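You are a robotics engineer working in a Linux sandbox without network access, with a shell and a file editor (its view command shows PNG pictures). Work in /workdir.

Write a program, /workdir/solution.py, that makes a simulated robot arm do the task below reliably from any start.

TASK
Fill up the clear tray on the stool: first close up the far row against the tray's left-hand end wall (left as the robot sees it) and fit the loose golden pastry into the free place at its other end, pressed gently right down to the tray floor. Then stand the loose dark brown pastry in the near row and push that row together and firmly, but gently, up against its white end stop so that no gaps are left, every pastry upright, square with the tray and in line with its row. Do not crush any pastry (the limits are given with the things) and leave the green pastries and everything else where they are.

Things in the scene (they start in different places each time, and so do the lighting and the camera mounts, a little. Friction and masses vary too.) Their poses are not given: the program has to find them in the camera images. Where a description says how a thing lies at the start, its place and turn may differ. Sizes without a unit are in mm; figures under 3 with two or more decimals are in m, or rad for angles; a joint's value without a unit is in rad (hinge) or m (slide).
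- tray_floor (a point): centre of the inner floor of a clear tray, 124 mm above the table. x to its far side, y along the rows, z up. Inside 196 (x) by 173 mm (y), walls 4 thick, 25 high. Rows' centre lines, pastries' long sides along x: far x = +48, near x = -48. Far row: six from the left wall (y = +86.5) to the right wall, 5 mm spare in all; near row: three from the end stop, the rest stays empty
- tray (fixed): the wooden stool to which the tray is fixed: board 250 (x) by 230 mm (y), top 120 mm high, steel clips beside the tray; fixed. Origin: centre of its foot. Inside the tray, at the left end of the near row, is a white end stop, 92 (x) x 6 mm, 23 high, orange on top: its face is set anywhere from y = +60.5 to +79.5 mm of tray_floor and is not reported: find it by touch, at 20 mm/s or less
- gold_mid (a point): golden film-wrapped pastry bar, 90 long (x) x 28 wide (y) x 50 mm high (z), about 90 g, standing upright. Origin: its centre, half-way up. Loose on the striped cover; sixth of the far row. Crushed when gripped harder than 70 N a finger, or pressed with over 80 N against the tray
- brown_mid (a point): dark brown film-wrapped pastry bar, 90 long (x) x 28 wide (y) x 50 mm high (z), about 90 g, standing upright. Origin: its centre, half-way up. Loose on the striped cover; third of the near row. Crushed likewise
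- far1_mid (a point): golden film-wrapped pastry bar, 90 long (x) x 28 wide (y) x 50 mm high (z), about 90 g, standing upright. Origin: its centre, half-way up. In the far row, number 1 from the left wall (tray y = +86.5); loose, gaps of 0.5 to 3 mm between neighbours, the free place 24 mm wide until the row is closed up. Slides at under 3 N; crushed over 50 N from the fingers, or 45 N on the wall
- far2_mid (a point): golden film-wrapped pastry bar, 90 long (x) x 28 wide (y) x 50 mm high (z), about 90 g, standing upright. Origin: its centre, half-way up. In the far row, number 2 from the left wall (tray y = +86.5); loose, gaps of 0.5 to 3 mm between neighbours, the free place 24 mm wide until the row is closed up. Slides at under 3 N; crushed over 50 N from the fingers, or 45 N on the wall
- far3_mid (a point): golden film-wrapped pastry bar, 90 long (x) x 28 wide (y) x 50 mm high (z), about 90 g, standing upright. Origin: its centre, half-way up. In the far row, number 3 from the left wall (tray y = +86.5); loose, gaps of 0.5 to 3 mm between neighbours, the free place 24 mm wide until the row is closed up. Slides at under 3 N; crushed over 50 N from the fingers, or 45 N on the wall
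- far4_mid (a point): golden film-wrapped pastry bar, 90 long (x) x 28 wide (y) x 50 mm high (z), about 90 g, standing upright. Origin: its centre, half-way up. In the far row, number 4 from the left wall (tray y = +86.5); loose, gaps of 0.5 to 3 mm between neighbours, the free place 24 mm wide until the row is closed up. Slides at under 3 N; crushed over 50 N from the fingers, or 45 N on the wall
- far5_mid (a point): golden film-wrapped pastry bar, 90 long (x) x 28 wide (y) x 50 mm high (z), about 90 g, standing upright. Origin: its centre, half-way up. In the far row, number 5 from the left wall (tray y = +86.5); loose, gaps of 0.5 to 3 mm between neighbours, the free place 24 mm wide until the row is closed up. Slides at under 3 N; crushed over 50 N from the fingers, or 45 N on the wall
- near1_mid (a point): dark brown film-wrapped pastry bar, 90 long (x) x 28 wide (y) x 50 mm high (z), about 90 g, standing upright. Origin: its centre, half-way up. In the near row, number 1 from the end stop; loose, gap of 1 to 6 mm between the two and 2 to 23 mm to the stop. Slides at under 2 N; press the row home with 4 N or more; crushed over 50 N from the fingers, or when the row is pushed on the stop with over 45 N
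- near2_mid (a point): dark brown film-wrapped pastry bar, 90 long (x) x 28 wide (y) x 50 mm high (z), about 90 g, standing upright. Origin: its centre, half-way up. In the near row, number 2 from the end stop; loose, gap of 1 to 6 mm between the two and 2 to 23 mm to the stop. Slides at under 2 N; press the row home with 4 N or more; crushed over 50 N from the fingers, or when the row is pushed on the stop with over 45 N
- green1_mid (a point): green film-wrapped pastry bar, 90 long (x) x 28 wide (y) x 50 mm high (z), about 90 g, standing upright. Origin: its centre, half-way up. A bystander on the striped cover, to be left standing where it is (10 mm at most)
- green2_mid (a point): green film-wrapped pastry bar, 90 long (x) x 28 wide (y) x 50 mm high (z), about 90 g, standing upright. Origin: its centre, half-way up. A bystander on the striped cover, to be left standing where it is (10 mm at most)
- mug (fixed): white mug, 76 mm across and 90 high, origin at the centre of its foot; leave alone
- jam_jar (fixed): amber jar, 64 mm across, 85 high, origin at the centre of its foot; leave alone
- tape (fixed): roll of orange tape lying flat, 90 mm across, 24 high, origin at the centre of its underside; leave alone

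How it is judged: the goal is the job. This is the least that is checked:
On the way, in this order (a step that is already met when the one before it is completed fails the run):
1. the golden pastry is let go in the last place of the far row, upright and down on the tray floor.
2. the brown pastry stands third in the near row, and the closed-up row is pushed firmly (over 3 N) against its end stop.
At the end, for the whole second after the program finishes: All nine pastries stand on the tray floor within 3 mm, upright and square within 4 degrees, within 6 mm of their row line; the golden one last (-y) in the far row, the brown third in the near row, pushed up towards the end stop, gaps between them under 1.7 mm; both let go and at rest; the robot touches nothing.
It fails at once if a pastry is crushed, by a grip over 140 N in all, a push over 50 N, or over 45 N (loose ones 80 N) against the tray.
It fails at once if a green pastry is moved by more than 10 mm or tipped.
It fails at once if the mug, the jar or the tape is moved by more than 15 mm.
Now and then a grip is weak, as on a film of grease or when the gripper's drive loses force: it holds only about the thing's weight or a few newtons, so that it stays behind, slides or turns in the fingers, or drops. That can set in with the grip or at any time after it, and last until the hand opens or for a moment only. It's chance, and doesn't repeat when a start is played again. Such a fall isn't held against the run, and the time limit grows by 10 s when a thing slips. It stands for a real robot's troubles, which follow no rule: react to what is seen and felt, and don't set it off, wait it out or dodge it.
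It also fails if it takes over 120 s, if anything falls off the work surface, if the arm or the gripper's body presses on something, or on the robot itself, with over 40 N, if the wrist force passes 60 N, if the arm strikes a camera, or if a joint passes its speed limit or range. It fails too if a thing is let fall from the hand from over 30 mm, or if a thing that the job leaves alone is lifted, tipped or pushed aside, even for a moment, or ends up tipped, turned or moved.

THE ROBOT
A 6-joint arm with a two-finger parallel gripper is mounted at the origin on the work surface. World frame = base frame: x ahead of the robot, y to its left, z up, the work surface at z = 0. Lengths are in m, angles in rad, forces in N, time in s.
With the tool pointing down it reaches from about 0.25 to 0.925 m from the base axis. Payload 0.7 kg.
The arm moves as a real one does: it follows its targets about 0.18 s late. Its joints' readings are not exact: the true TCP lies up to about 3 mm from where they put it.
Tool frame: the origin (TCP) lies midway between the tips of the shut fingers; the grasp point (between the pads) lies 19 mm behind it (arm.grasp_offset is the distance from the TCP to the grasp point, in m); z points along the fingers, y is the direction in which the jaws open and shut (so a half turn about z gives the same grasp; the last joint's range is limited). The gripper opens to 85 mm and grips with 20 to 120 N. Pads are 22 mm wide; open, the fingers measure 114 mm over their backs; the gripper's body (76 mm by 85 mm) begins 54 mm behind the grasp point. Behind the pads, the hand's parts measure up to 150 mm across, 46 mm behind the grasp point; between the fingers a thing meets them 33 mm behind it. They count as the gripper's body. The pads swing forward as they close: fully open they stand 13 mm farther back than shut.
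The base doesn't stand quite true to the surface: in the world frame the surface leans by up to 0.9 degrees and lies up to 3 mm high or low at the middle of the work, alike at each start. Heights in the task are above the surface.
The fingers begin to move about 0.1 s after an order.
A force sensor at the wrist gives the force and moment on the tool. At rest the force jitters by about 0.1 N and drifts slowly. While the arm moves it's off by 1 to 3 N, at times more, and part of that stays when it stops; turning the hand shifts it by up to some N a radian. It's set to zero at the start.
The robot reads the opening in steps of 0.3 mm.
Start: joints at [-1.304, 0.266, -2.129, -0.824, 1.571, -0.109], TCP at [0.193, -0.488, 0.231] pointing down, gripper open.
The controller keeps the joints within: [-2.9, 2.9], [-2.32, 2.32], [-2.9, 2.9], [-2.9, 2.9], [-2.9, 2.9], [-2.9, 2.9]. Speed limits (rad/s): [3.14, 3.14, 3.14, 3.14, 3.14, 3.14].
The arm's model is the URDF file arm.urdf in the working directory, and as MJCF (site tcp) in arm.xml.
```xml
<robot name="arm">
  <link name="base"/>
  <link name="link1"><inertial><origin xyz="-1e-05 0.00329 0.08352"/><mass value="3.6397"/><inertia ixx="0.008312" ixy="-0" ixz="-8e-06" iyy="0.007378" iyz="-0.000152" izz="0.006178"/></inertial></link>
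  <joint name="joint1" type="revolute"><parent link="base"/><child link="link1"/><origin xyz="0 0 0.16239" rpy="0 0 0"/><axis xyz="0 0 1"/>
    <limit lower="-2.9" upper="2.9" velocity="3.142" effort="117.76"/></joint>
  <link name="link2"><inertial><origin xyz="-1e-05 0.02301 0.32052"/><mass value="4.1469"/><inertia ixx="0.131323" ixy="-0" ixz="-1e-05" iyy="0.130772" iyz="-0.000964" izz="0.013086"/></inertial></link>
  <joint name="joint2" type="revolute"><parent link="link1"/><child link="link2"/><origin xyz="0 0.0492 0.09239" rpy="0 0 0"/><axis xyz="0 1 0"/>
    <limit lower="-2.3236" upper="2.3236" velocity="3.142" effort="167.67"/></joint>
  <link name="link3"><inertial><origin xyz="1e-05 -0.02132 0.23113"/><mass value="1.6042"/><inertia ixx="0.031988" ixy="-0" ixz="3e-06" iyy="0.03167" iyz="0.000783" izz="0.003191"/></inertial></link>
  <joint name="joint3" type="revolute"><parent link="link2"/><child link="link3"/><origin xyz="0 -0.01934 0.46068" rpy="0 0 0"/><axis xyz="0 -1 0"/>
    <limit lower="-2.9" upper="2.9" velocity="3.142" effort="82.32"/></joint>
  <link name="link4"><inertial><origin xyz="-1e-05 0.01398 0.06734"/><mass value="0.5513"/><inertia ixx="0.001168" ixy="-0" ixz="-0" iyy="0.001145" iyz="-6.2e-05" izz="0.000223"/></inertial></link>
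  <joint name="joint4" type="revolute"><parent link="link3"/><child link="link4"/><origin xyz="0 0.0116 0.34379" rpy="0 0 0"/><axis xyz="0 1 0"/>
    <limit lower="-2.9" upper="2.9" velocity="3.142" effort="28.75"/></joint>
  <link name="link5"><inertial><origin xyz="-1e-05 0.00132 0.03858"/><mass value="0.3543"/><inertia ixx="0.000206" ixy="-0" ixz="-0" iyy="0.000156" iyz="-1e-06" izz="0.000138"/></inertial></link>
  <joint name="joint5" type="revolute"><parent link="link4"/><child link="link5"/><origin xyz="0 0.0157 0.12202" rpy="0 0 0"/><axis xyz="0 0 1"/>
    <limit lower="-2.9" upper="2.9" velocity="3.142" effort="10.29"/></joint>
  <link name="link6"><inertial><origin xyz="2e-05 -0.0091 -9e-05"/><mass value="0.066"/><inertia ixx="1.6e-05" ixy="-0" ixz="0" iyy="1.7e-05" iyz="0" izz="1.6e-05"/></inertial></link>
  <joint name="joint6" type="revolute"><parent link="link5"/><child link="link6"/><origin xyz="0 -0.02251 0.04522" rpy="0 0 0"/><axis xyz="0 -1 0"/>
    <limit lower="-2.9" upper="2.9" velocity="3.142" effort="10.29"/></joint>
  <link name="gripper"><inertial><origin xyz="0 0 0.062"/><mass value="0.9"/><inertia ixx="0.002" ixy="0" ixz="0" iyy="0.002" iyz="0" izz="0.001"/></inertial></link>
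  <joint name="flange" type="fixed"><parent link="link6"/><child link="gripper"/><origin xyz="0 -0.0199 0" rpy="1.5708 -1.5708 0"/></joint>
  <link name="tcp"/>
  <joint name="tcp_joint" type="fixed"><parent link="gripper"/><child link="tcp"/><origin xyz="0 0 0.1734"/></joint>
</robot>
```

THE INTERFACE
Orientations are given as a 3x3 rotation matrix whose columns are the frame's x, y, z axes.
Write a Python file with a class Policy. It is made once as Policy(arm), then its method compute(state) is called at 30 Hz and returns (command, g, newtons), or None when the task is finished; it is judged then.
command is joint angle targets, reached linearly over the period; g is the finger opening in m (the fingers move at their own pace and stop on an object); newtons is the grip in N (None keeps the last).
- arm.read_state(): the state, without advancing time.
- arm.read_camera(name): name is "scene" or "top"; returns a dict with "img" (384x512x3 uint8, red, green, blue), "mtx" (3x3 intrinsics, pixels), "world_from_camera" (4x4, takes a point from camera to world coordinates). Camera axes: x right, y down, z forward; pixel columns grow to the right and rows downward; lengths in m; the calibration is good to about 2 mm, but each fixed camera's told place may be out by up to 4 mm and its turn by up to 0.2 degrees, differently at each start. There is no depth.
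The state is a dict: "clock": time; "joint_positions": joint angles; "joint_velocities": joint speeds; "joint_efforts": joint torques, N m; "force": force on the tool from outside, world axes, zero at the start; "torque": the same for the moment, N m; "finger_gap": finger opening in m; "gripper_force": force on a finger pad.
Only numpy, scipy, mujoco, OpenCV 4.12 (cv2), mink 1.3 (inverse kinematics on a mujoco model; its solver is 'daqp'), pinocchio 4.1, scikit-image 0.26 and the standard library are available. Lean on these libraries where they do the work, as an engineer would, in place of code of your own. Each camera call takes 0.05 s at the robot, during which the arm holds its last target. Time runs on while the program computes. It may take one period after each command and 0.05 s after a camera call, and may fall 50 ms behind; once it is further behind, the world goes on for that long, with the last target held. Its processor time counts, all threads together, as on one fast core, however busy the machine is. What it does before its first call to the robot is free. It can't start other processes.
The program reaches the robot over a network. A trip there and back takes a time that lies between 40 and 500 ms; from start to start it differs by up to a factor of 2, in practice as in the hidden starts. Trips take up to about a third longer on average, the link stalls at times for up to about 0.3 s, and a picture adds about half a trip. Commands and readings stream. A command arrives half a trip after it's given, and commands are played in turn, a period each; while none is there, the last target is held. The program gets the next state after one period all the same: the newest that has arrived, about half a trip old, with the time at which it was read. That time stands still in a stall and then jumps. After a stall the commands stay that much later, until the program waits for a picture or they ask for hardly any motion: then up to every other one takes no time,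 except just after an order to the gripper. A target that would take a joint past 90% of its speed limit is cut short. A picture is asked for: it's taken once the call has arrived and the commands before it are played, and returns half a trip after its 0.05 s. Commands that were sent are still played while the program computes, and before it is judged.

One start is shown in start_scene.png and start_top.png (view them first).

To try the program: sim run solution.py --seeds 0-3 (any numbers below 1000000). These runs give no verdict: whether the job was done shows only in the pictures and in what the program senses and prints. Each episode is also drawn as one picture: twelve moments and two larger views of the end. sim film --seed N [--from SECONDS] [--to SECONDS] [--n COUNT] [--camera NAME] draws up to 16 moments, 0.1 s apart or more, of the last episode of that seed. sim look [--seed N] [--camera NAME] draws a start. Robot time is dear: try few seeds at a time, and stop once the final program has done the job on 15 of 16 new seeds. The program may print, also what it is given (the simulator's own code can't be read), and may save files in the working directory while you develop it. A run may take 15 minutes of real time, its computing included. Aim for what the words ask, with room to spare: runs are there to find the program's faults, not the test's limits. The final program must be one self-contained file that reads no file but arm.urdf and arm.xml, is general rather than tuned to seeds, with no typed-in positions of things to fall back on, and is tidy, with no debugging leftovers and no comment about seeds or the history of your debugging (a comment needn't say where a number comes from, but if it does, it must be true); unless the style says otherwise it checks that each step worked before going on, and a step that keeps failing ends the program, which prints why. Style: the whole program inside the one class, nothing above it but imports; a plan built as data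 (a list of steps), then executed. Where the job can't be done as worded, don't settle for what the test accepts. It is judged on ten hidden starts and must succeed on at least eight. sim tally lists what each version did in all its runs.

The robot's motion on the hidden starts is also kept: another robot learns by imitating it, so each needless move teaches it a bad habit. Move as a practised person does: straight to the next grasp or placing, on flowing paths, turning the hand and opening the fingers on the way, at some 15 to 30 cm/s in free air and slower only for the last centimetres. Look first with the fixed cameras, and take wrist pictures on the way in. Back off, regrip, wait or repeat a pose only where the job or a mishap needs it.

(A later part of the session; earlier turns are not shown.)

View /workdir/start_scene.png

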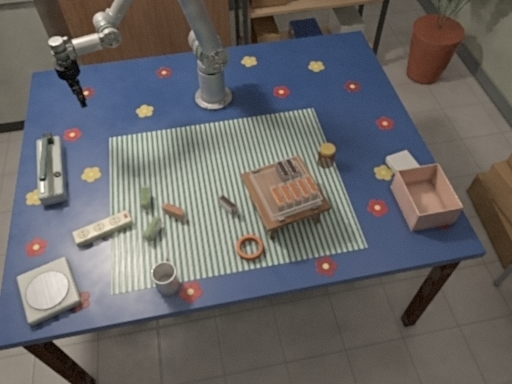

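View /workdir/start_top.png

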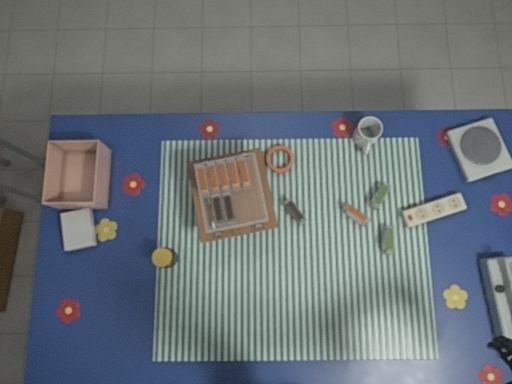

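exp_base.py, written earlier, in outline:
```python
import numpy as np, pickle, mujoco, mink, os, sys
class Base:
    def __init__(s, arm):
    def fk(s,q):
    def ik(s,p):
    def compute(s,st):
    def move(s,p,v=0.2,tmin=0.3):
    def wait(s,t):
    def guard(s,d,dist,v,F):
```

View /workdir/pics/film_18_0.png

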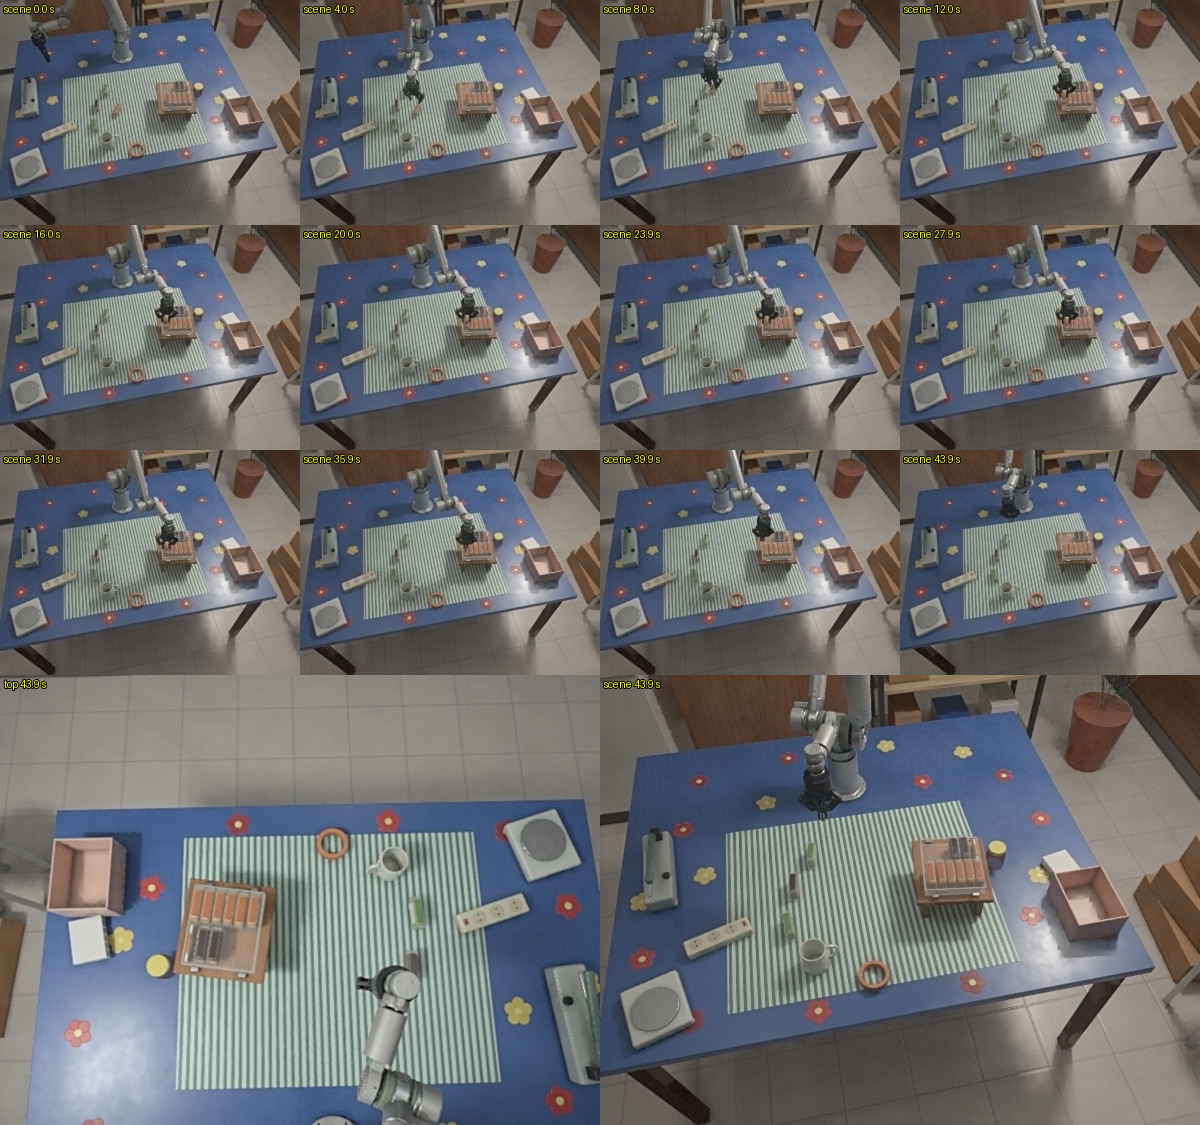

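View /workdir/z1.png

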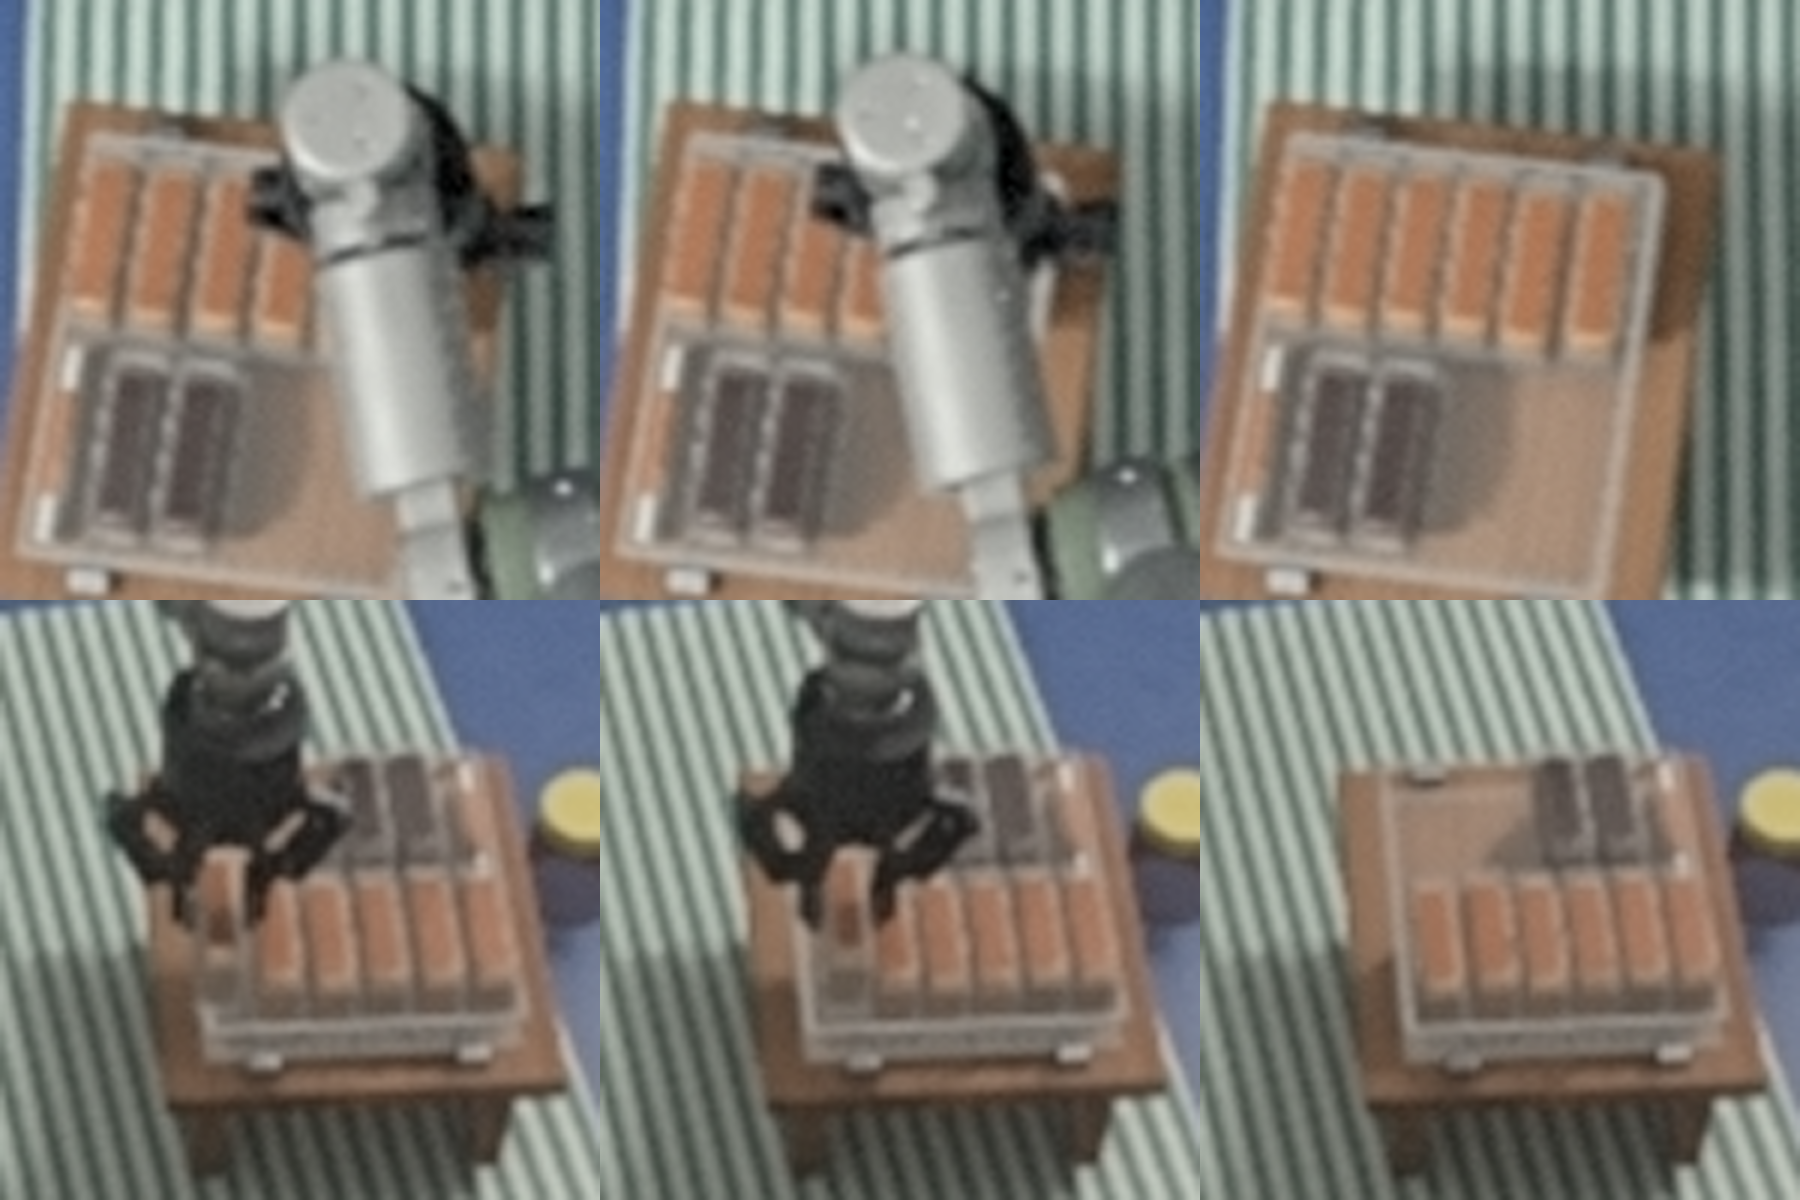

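```bash
cd /workdir; cp log.pkl log2.pkl; cat > ident.py <<'E'
import pickle,numpy as np,mujoco
from exp_base import Base
np.set_printoptions(precision=2,suppress=True,linewidth=200)
L,_=pickle.load(open('log2.pkl','rb'));b=Base(None);b.cfg.update(L[0]['joint_positions'])
d=mujoco.MjData(b.m)
for i,l in enumerate(L):
    qc=b.ik(l['cmd']).copy();d.qpos[:]=l['joint_positions'];mujoco.mj_forward(b.m,d)
    J=np.zeros((3,6));mujoco.mj_jacSite(b.m,d,J,None,0)
    if i%6==0 and (130<i<215 or 325<i<380 or 490<i<610 or 950<i<1115):
        print(i,l['tag'],'err',(qc-l['joint_positions'])[:4]*1e3,'v',l['joint_velocities'][:4]*1e3,'tau',(l['joint_efforts']-d.qfrc_bias)[:4],'ext',(J.T@l['force'])[:4])
E
python ident.py
```

```text
132 pick err [   0.44  170.8   -13.8  -180.05] v [   3.91  256.69    0.45 -319.05] tau [ 6.21 21.7  -1.12 -1.15] ext [-0.14  0.06 -0.52  0.19]
138 pick err [  0.28  93.37 -10.5  -95.53] v [   1.63  485.63  -34.62 -495.7 ] tau [ 6.48 13.59 -4.35 -1.12] ext [-0.16  0.31 -0.57  0.24]
144 pick err [  0.31  23.61  -7.11 -27.57] v [  -1.38  283.85  -11.37 -263.94] tau [ 6.59  0.77 -4.3  -1.14] ext [-0.47  0.84 -0.72  0.39]
150 close err [ 0.29  1.63 -2.55 -2.02] v [ -1.76   3.06 -12.02 -25.62] tau [ 6.97  8.95 -4.26 -1.03] ext [-0.18  0.34 -0.53  0.23]
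156 close err [ 0.29  1.14 -0.92 -0.23] v [ 0.17  3.48 -5.29 -2.45] tau [ 7.31  9.56 -4.31 -0.99] ext [-0.28  0.3  -0.7   0.27]
162 close err [-0.03  0.65 -0.51  1.8 ] v [ 2.36  2.49  2.61 -4.42] tau [ 6.57 10.5  -4.54 -0.1 ] ext [-0.11 -0.31 -0.33  0.04]
168 close err [-0.2   0.68 -0.51  1.81] v [ 0.15 -0.24 -0.89 -0.96] tau [ 6.68 11.61 -4.99  0.39] ext [-0.43 -0.48 -0.29 -0.01]
174 close err [-0.24  0.6  -0.51  1.9 ] v [ 0.83  1.6  -0.5   0.43] tau [ 6.81 12.06 -5.3   0.74] ext [-0.4  -2.54 -0.16 -0.46]
180 close err [-0.21  0.59 -0.51  1.87] v [0.88 0.15 0.45 0.28] tau [ 6.72 12.05 -5.29  0.78] ext [-0.4  -2.54 -0.09 -0.48]
186 lift err [-0.22 -6.26 -0.63  8.64] v [-0.13  0.08 -1.91 -1.05] tau [ 6.84 12.05 -5.31  0.76] ext [-0.47 -2.72  0.04 -0.56]
192 lift err [ -0.21 -55.57  -0.01  58.54] v [-0.11 -1.15 -1.98 -1.17] tau [ 6.85 11.73 -5.24  0.84] ext [-0.49 -2.52 -0.1  -0.47]
198 lift err [  -0.23 -137.64    6.89  145.01] v [ -1.7  -46.29  -2.19 140.53] tau [  6.73 -12.88  -5.45   2.02] ext [-0.28 -1.36  0.46 -0.41]
204 lift err [  -0.22 -206.08   27.13  225.5 ] v [   1.09 -278.13    0.27  262.7 ] tau [  6.52 -17.37  -2.78   1.1 ] ext [-0.16  0.76 -0.55  0.32]
210 lift err [  -0.23 -217.54   58.57  265.54] v [  -0.79 -444.78   23.76  502.67] tau [  6.47 -15.96   5.58   1.03] ext [-0.29  0.28 -0.89  0.35]
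330 lift err [ 0.07  1.74 -1.97 -5.17] v [ -0.48  28.72 -20.26 -55.99] tau [ 6.59  6.84 -3.75 -1.19] ext [-0.09  0.72 -1.08  0.48]
336 push err [ 0.16  0.5  -0.37 -0.39] v [ 0.72 -0.68 -1.13 -5.25] tau [ 6.64  8.83 -4.3  -1.13] ext [ 0.09  0.67 -1.27  0.57]
342 push err [1.06 0.09 0.87 0.45] v [-0.08  1.25 -0.51  0.39] tau [ 6.54  8.99 -4.36 -1.17] ext [ 0.03  0.71 -1.18  0.53]
348 push err [1.98 0.48 1.62 0.81] v [ 0.87  0.9   0.94 -0.19] tau [ 7.19  9.39 -3.92 -1.11] ext [ 0.02  0.73 -1.23  0.55]
354 push err [1.9  0.89 2.39 1.2 ] v [ 6.6  -0.11 -1.01  0.77] tau [ 6.55 10.06 -2.71 -0.85] ext [ 0.03  0.55 -1.22  0.55]
360 push err [1.74 0.63 3.15 1.57] v [ 3.97  6.33 -1.06  0.66] tau [ 6.59  8.78 -0.67 -0.52] ext [ 0.03  0.51 -1.03  0.46]
366 push err [1.92 0.6  3.92 1.95] v [3.86 1.1  1.52 0.28] tau [ 6.63  8.86  1.73 -0.17] ext [ 0.05  0.6  -1.06  0.48]
372 push err [1.91 0.76 4.7  2.3 ] v [3.41 2.32 2.98 2.29] tau [6.55 9.01 5.2  0.57] ext [-0.08  0.63 -1.2   0.54]
378 push err [1.85 0.82 2.6  2.31] v [ 5.3   1.17 10.13 11.78] tau [6.58 9.02 4.46 0.97] ext [-0.04  0.5  -1.09  0.49]
492 push err [1.97 0.86 1.74 0.78] v [4.97 3.02 5.06 2.85] tau [7.36 8.93 4.81 0.83] ext [-0.82  0.58 -1.34  0.6 ]
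498 push err [2.03 0.88 1.75 0.8 ] v [3.21 2.19 3.51 1.93] tau [7.73 9.01 4.85 0.82] ext [-1.49  0.35 -1.37  0.63]
504 pushhold err [2.37 0.9  1.73 0.52] v [2.49 1.32 5.17 3.5 ] tau [9.05 9.47 5.14 0.8 ] ext [-2.48  0.29 -1.57  0.72]
510 pushhold err [ 1.87  0.43  0.84 -0.16] v [1.85 2.66 2.88 5.23] tau [10.34  9.44  5.29  0.59] ext [-3.99  0.24 -2.02  0.93]
516 pushhold err [ 1.69  0.17  0.47 -0.53] v [-0.12 -0.15  0.77  0.56] tau [10.77  9.44  5.39  0.5 ] ext [-4.36  0.11 -1.97  0.92]
522 pushhold err [ 1.67  0.14  0.43 -0.61] v [-0.15 -0.15  0.05  0.49] tau [10.86  9.49  5.39  0.56] ext [-4.25  0.12 -2.07  0.96]
528 back err [ 1.09 -0.02  0.02 -0.88] v [-0.5   0.25 -0.74 -2.3 ] tau [10.74  9.52  5.38  0.55] ext [-4.31  0.14 -2.2   1.02]
534 back err [-3.28 -1.31 -3.16 -2.73] v [-1.87  1.41  0.44 -0.68] tau [10.78  9.5   5.46  0.57] ext [-4.36 -0.01 -2.05  0.96]
540 back err [-3.86 -1.47 -3.56 -2.99] v [-1.24  1.83  1.1  -1.82] tau [8.41 8.55 4.59 0.36] ext [-4.25  0.09 -2.06  0.95]
546 back err [-3.87 -1.49 -3.59 -2.97] v [-1.3   0.61 -0.92 -0.11] tau [ 1.73  5.81  1.26 -0.18] ext [-4.22  0.19 -1.89  0.87]
552 down err [-3.88 -1.32 -3.67 -3.23] v [ 0.89  2.62 -0.48 -1.77] tau [ 1.49  5.6   0.89 -0.36] ext [-4.17  0.37 -1.84  0.84]
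558 down err [-3.87 -0.31 -4.27 -4.84] v [ 0.28 -0.83 -0.31 -0.73] tau [ 1.44  5.58  0.86 -0.45] ext [-4.21  0.28 -1.86  0.86]
564 down err [-3.85  0.71 -4.86 -6.44] v [-0.87 -0.36  0.73  0.77] tau [ 1.4   6.9   0.36 -0.68] ext [-4.24  0.09 -1.53  0.71]
570 down err [-3.85  1.71 -5.47 -8.05] v [-2.1   0.77  0.3  -2.58] tau [ 1.46  9.2  -0.19 -1.29] ext [-4.16  0.19 -1.7   0.78]
576 down err [-3.88  2.67 -6.03 -9.31] v [ 0.11  4.29  0.59 -7.76] tau [ 1.4  10.12 -0.79 -1.6 ] ext [-3.91  0.14 -1.9   0.88]
582 down err [-3.87  2.37 -6.6  -9.47] v [-0.58  4.31  0.8  -4.29] tau [ 1.41  9.58 -1.54 -1.66] ext [-4.35  0.02 -2.17  1.01]
588 down err [ -3.88   2.65  -7.18 -10.16] v [ 1.67  4.3  -0.23 -4.35] tau [ 1.58  9.54 -2.04 -1.74] ext [-4.42  0.16 -2.37  1.1 ]
594 down err [ -3.87   2.43  -7.73 -10.18] v [-1.03  4.7   0.7  -9.05] tau [ 1.46  9.58 -2.87 -1.94] ext [-4.63 -0.1  -2.54  1.18]
600 down err [ -3.84   2.46  -8.28 -10.32] v [  1.47   3.63  -5.66 -14.43] tau [ 1.51  9.53 -3.16 -1.92] ext [-4.93 -0.48 -2.25  1.06]
606 down err [-3.84  2.56 -8.16 -9.85] v [-0.72  4.6  -1.16 -8.29] tau [ 1.44  9.73 -3.02 -1.73] ext [-4.89 -0.15 -2.07  0.96]
954 open err [-5.65 -1.82 -1.94  2.12] v [ 0.75 -1.05 -0.13  0.55] tau [-1.59  4.46  2.83  1.53] ext [-5.49 -4.37  1.31 -0.52]
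960 open err [-5.79 -1.98 -1.85  0.68] v [ 6.02  2.94 -5.85  3.59] tau [-2.53  4.01  2.65  1.07] ext [-0.41 -0.01 -0.66  0.3 ]
966 open err [-5.84 -1.98 -1.83  0.42] v [ 1.09 -0.86  0.34 -1.28] tau [-7.86  1.51  1.54  1.09] ext [ 0.11  0.21 -0.88  0.4 ]
972 open err [-2.02 -1.99 -1.82  0.16] v [-14.8    0.86  -0.87   9.34] tau [-6.74 -3.36 -0.64  1.03] ext [-0.02  0.11 -0.72  0.33]
978 open err [-0.43 -1.96 -1.82 -0.07] v [-4.23 -0.84 -0.1   1.34] tau [-6.77 -6.73 -2.22  1.06] ext [-0.08  0.02 -0.77  0.35]
984 open err [ 0.22 -7.43  2.8   9.99] v [-0.72 -0.66 -0.85  1.4 ] tau [ -6.78 -10.24  -3.83   1.02] ext [-0.13  0.07 -0.83  0.38]
990 open err [ 0.43 -8.47  5.35 14.21] v [  0.23 -17.1   -1.21  28.62] tau [ -6.74 -10.56  -4.41   1.13] ext [-0.1   0.03 -0.77  0.35]
996 open err [ 0.42 -3.31  5.32  5.83] v [  0.73 -32.75   1.39  46.64] tau [-6.04 -9.44  1.04  1.11] ext [ 0.05 -0.04 -0.85  0.39]
1002 open err [ 0.42 -0.31  4.62  0.86] v [-0.77 -2.62 21.07  9.35] tau [-5.49 -9.57  4.52  0.98] ext [ 0.17  0.11 -0.8   0.37]
1008 open err [ 0.43 -0.05  1.37  0.07] v [1.64 0.21 7.81 0.  ] tau [-4.86 -9.6   4.3   1.12] ext [ 0.01  0.24 -0.87  0.4 ]
1014 open err [ 0.44 -0.06  0.61 -0.01] v [ 0.64  0.53  3.71 -1.58] tau [-4.4  -9.6   4.32  1.07] ext [ 0.06  0.25 -0.83  0.38]
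1020 press err [ 0.42  0.29 -0.03 -0.53] v [0.37 0.36 1.67 0.87] tau [-3.72 -9.7   4.23  1.01] ext [ 0.    0.11 -0.81  0.37]
1026 press err [ 0.44  1.31 -0.68 -2.14] v [-0.98 -0.09  0.71 -0.49] tau [-3.37 -9.86  4.29  1.06] ext [ 0.04  0.27 -0.95  0.43]
1032 press err [ 0.45  2.34 -1.28 -3.72] v [ 0.97 -1.51 -0.05 -1.78] tau [-2.49 -8.5   4.11  0.74] ext [-0.06  0.15 -0.91  0.42]
1038 press err [ 0.45  3.37 -1.82 -5.31] v [ 0.86  0.37  1.17 -0.62] tau [-2.02 -5.48  3.26 -0.02] ext [ 0.07  0.15 -0.85  0.39]
1044 press err [ 0.44  4.42 -2.37 -6.9 ] v [-1.69 -2.3   0.15  1.12] tau [-1.51 -1.25  2.08 -1.16] ext [ 0.02  0.19 -0.89  0.4 ]
1050 press err [ 0.43  5.44 -2.93 -4.5 ] v [-0.56  0.06 -0.39 -9.74] tau [-0.81  8.07 -0.42 -1.02] ext [-0.02  0.08 -0.81  0.37]
1056 press err [ 0.44  4.81 -3.5  -3.94] v [ 0.47 17.17  0.11 -9.02] tau [-0.26  9.57 -2.86 -1.07] ext [ 0.13  0.23 -0.93  0.42]
1062 press err [ 0.43  2.97 -3.6  -3.62] v [  0.83   9.71 -14.83  -8.59] tau [ 0.37  9.36 -4.62 -1.01] ext [ 0.12  0.1  -0.88  0.4 ]
1068 press err [ 0.42  2.48 -1.96 -3.66] v [-1.15  5.48 -5.52 -6.77] tau [ 0.96  9.4  -4.4  -1.05] ext [ 0.18 -0.04 -0.6   0.28]
1074 press err [ 0.45  2.37 -1.51 -3.64] v [ 0.92  3.79 -4.27 -8.69] tau [ 1.55  9.43 -4.46 -1.08] ext [ 0.04  0.06 -0.79  0.36]
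1080 press err [ 0.43  2.48 -1.38 -3.76] v [ -0.1    3.43  -2.75 -10.92] tau [ 2.03  9.43 -4.48 -1.07] ext [-0.01 -0.05 -0.72  0.33]
1086 press err [ 0.43  2.36 -1.26 -3.6 ] v [ 0.84  4.06 -1.83 -9.53] tau [ 2.74  9.5  -4.41 -1.07] ext [-0.09  0.04 -0.77  0.35]
1092 press err [ 0.43  2.79 -1.54 -3.67] v [  1.27   1.38  -1.44 -10.37] tau [ 3.15 10.44 -4.76 -0.97] ext [-0.01 -1.   -0.52  0.25]
1098 presshold err [ 0.42  2.37 -1.47 -1.49] v [-0.21  3.67  0.81 -9.76] tau [ 3.75 12.68 -5.71 -0.44] ext [ 0.07 -3.34  0.56 -0.2 ]
1104 presshold err [ 0.42  1.86 -1.38  0.47] v [  0.82   3.06   0.45 -10.9 ] tau [ 3.85 13.82 -6.23 -0.22] ext [ 0.16 -4.4   0.97 -0.37]
1110 presshold err [ 0.42  1.61 -1.33  1.48] v [ 0.37  1.42 -0.48 -1.04] tau [ 3.86 14.05 -6.35 -0.2 ] ext [ 0.14 -4.84  1.17 -0.45]
```

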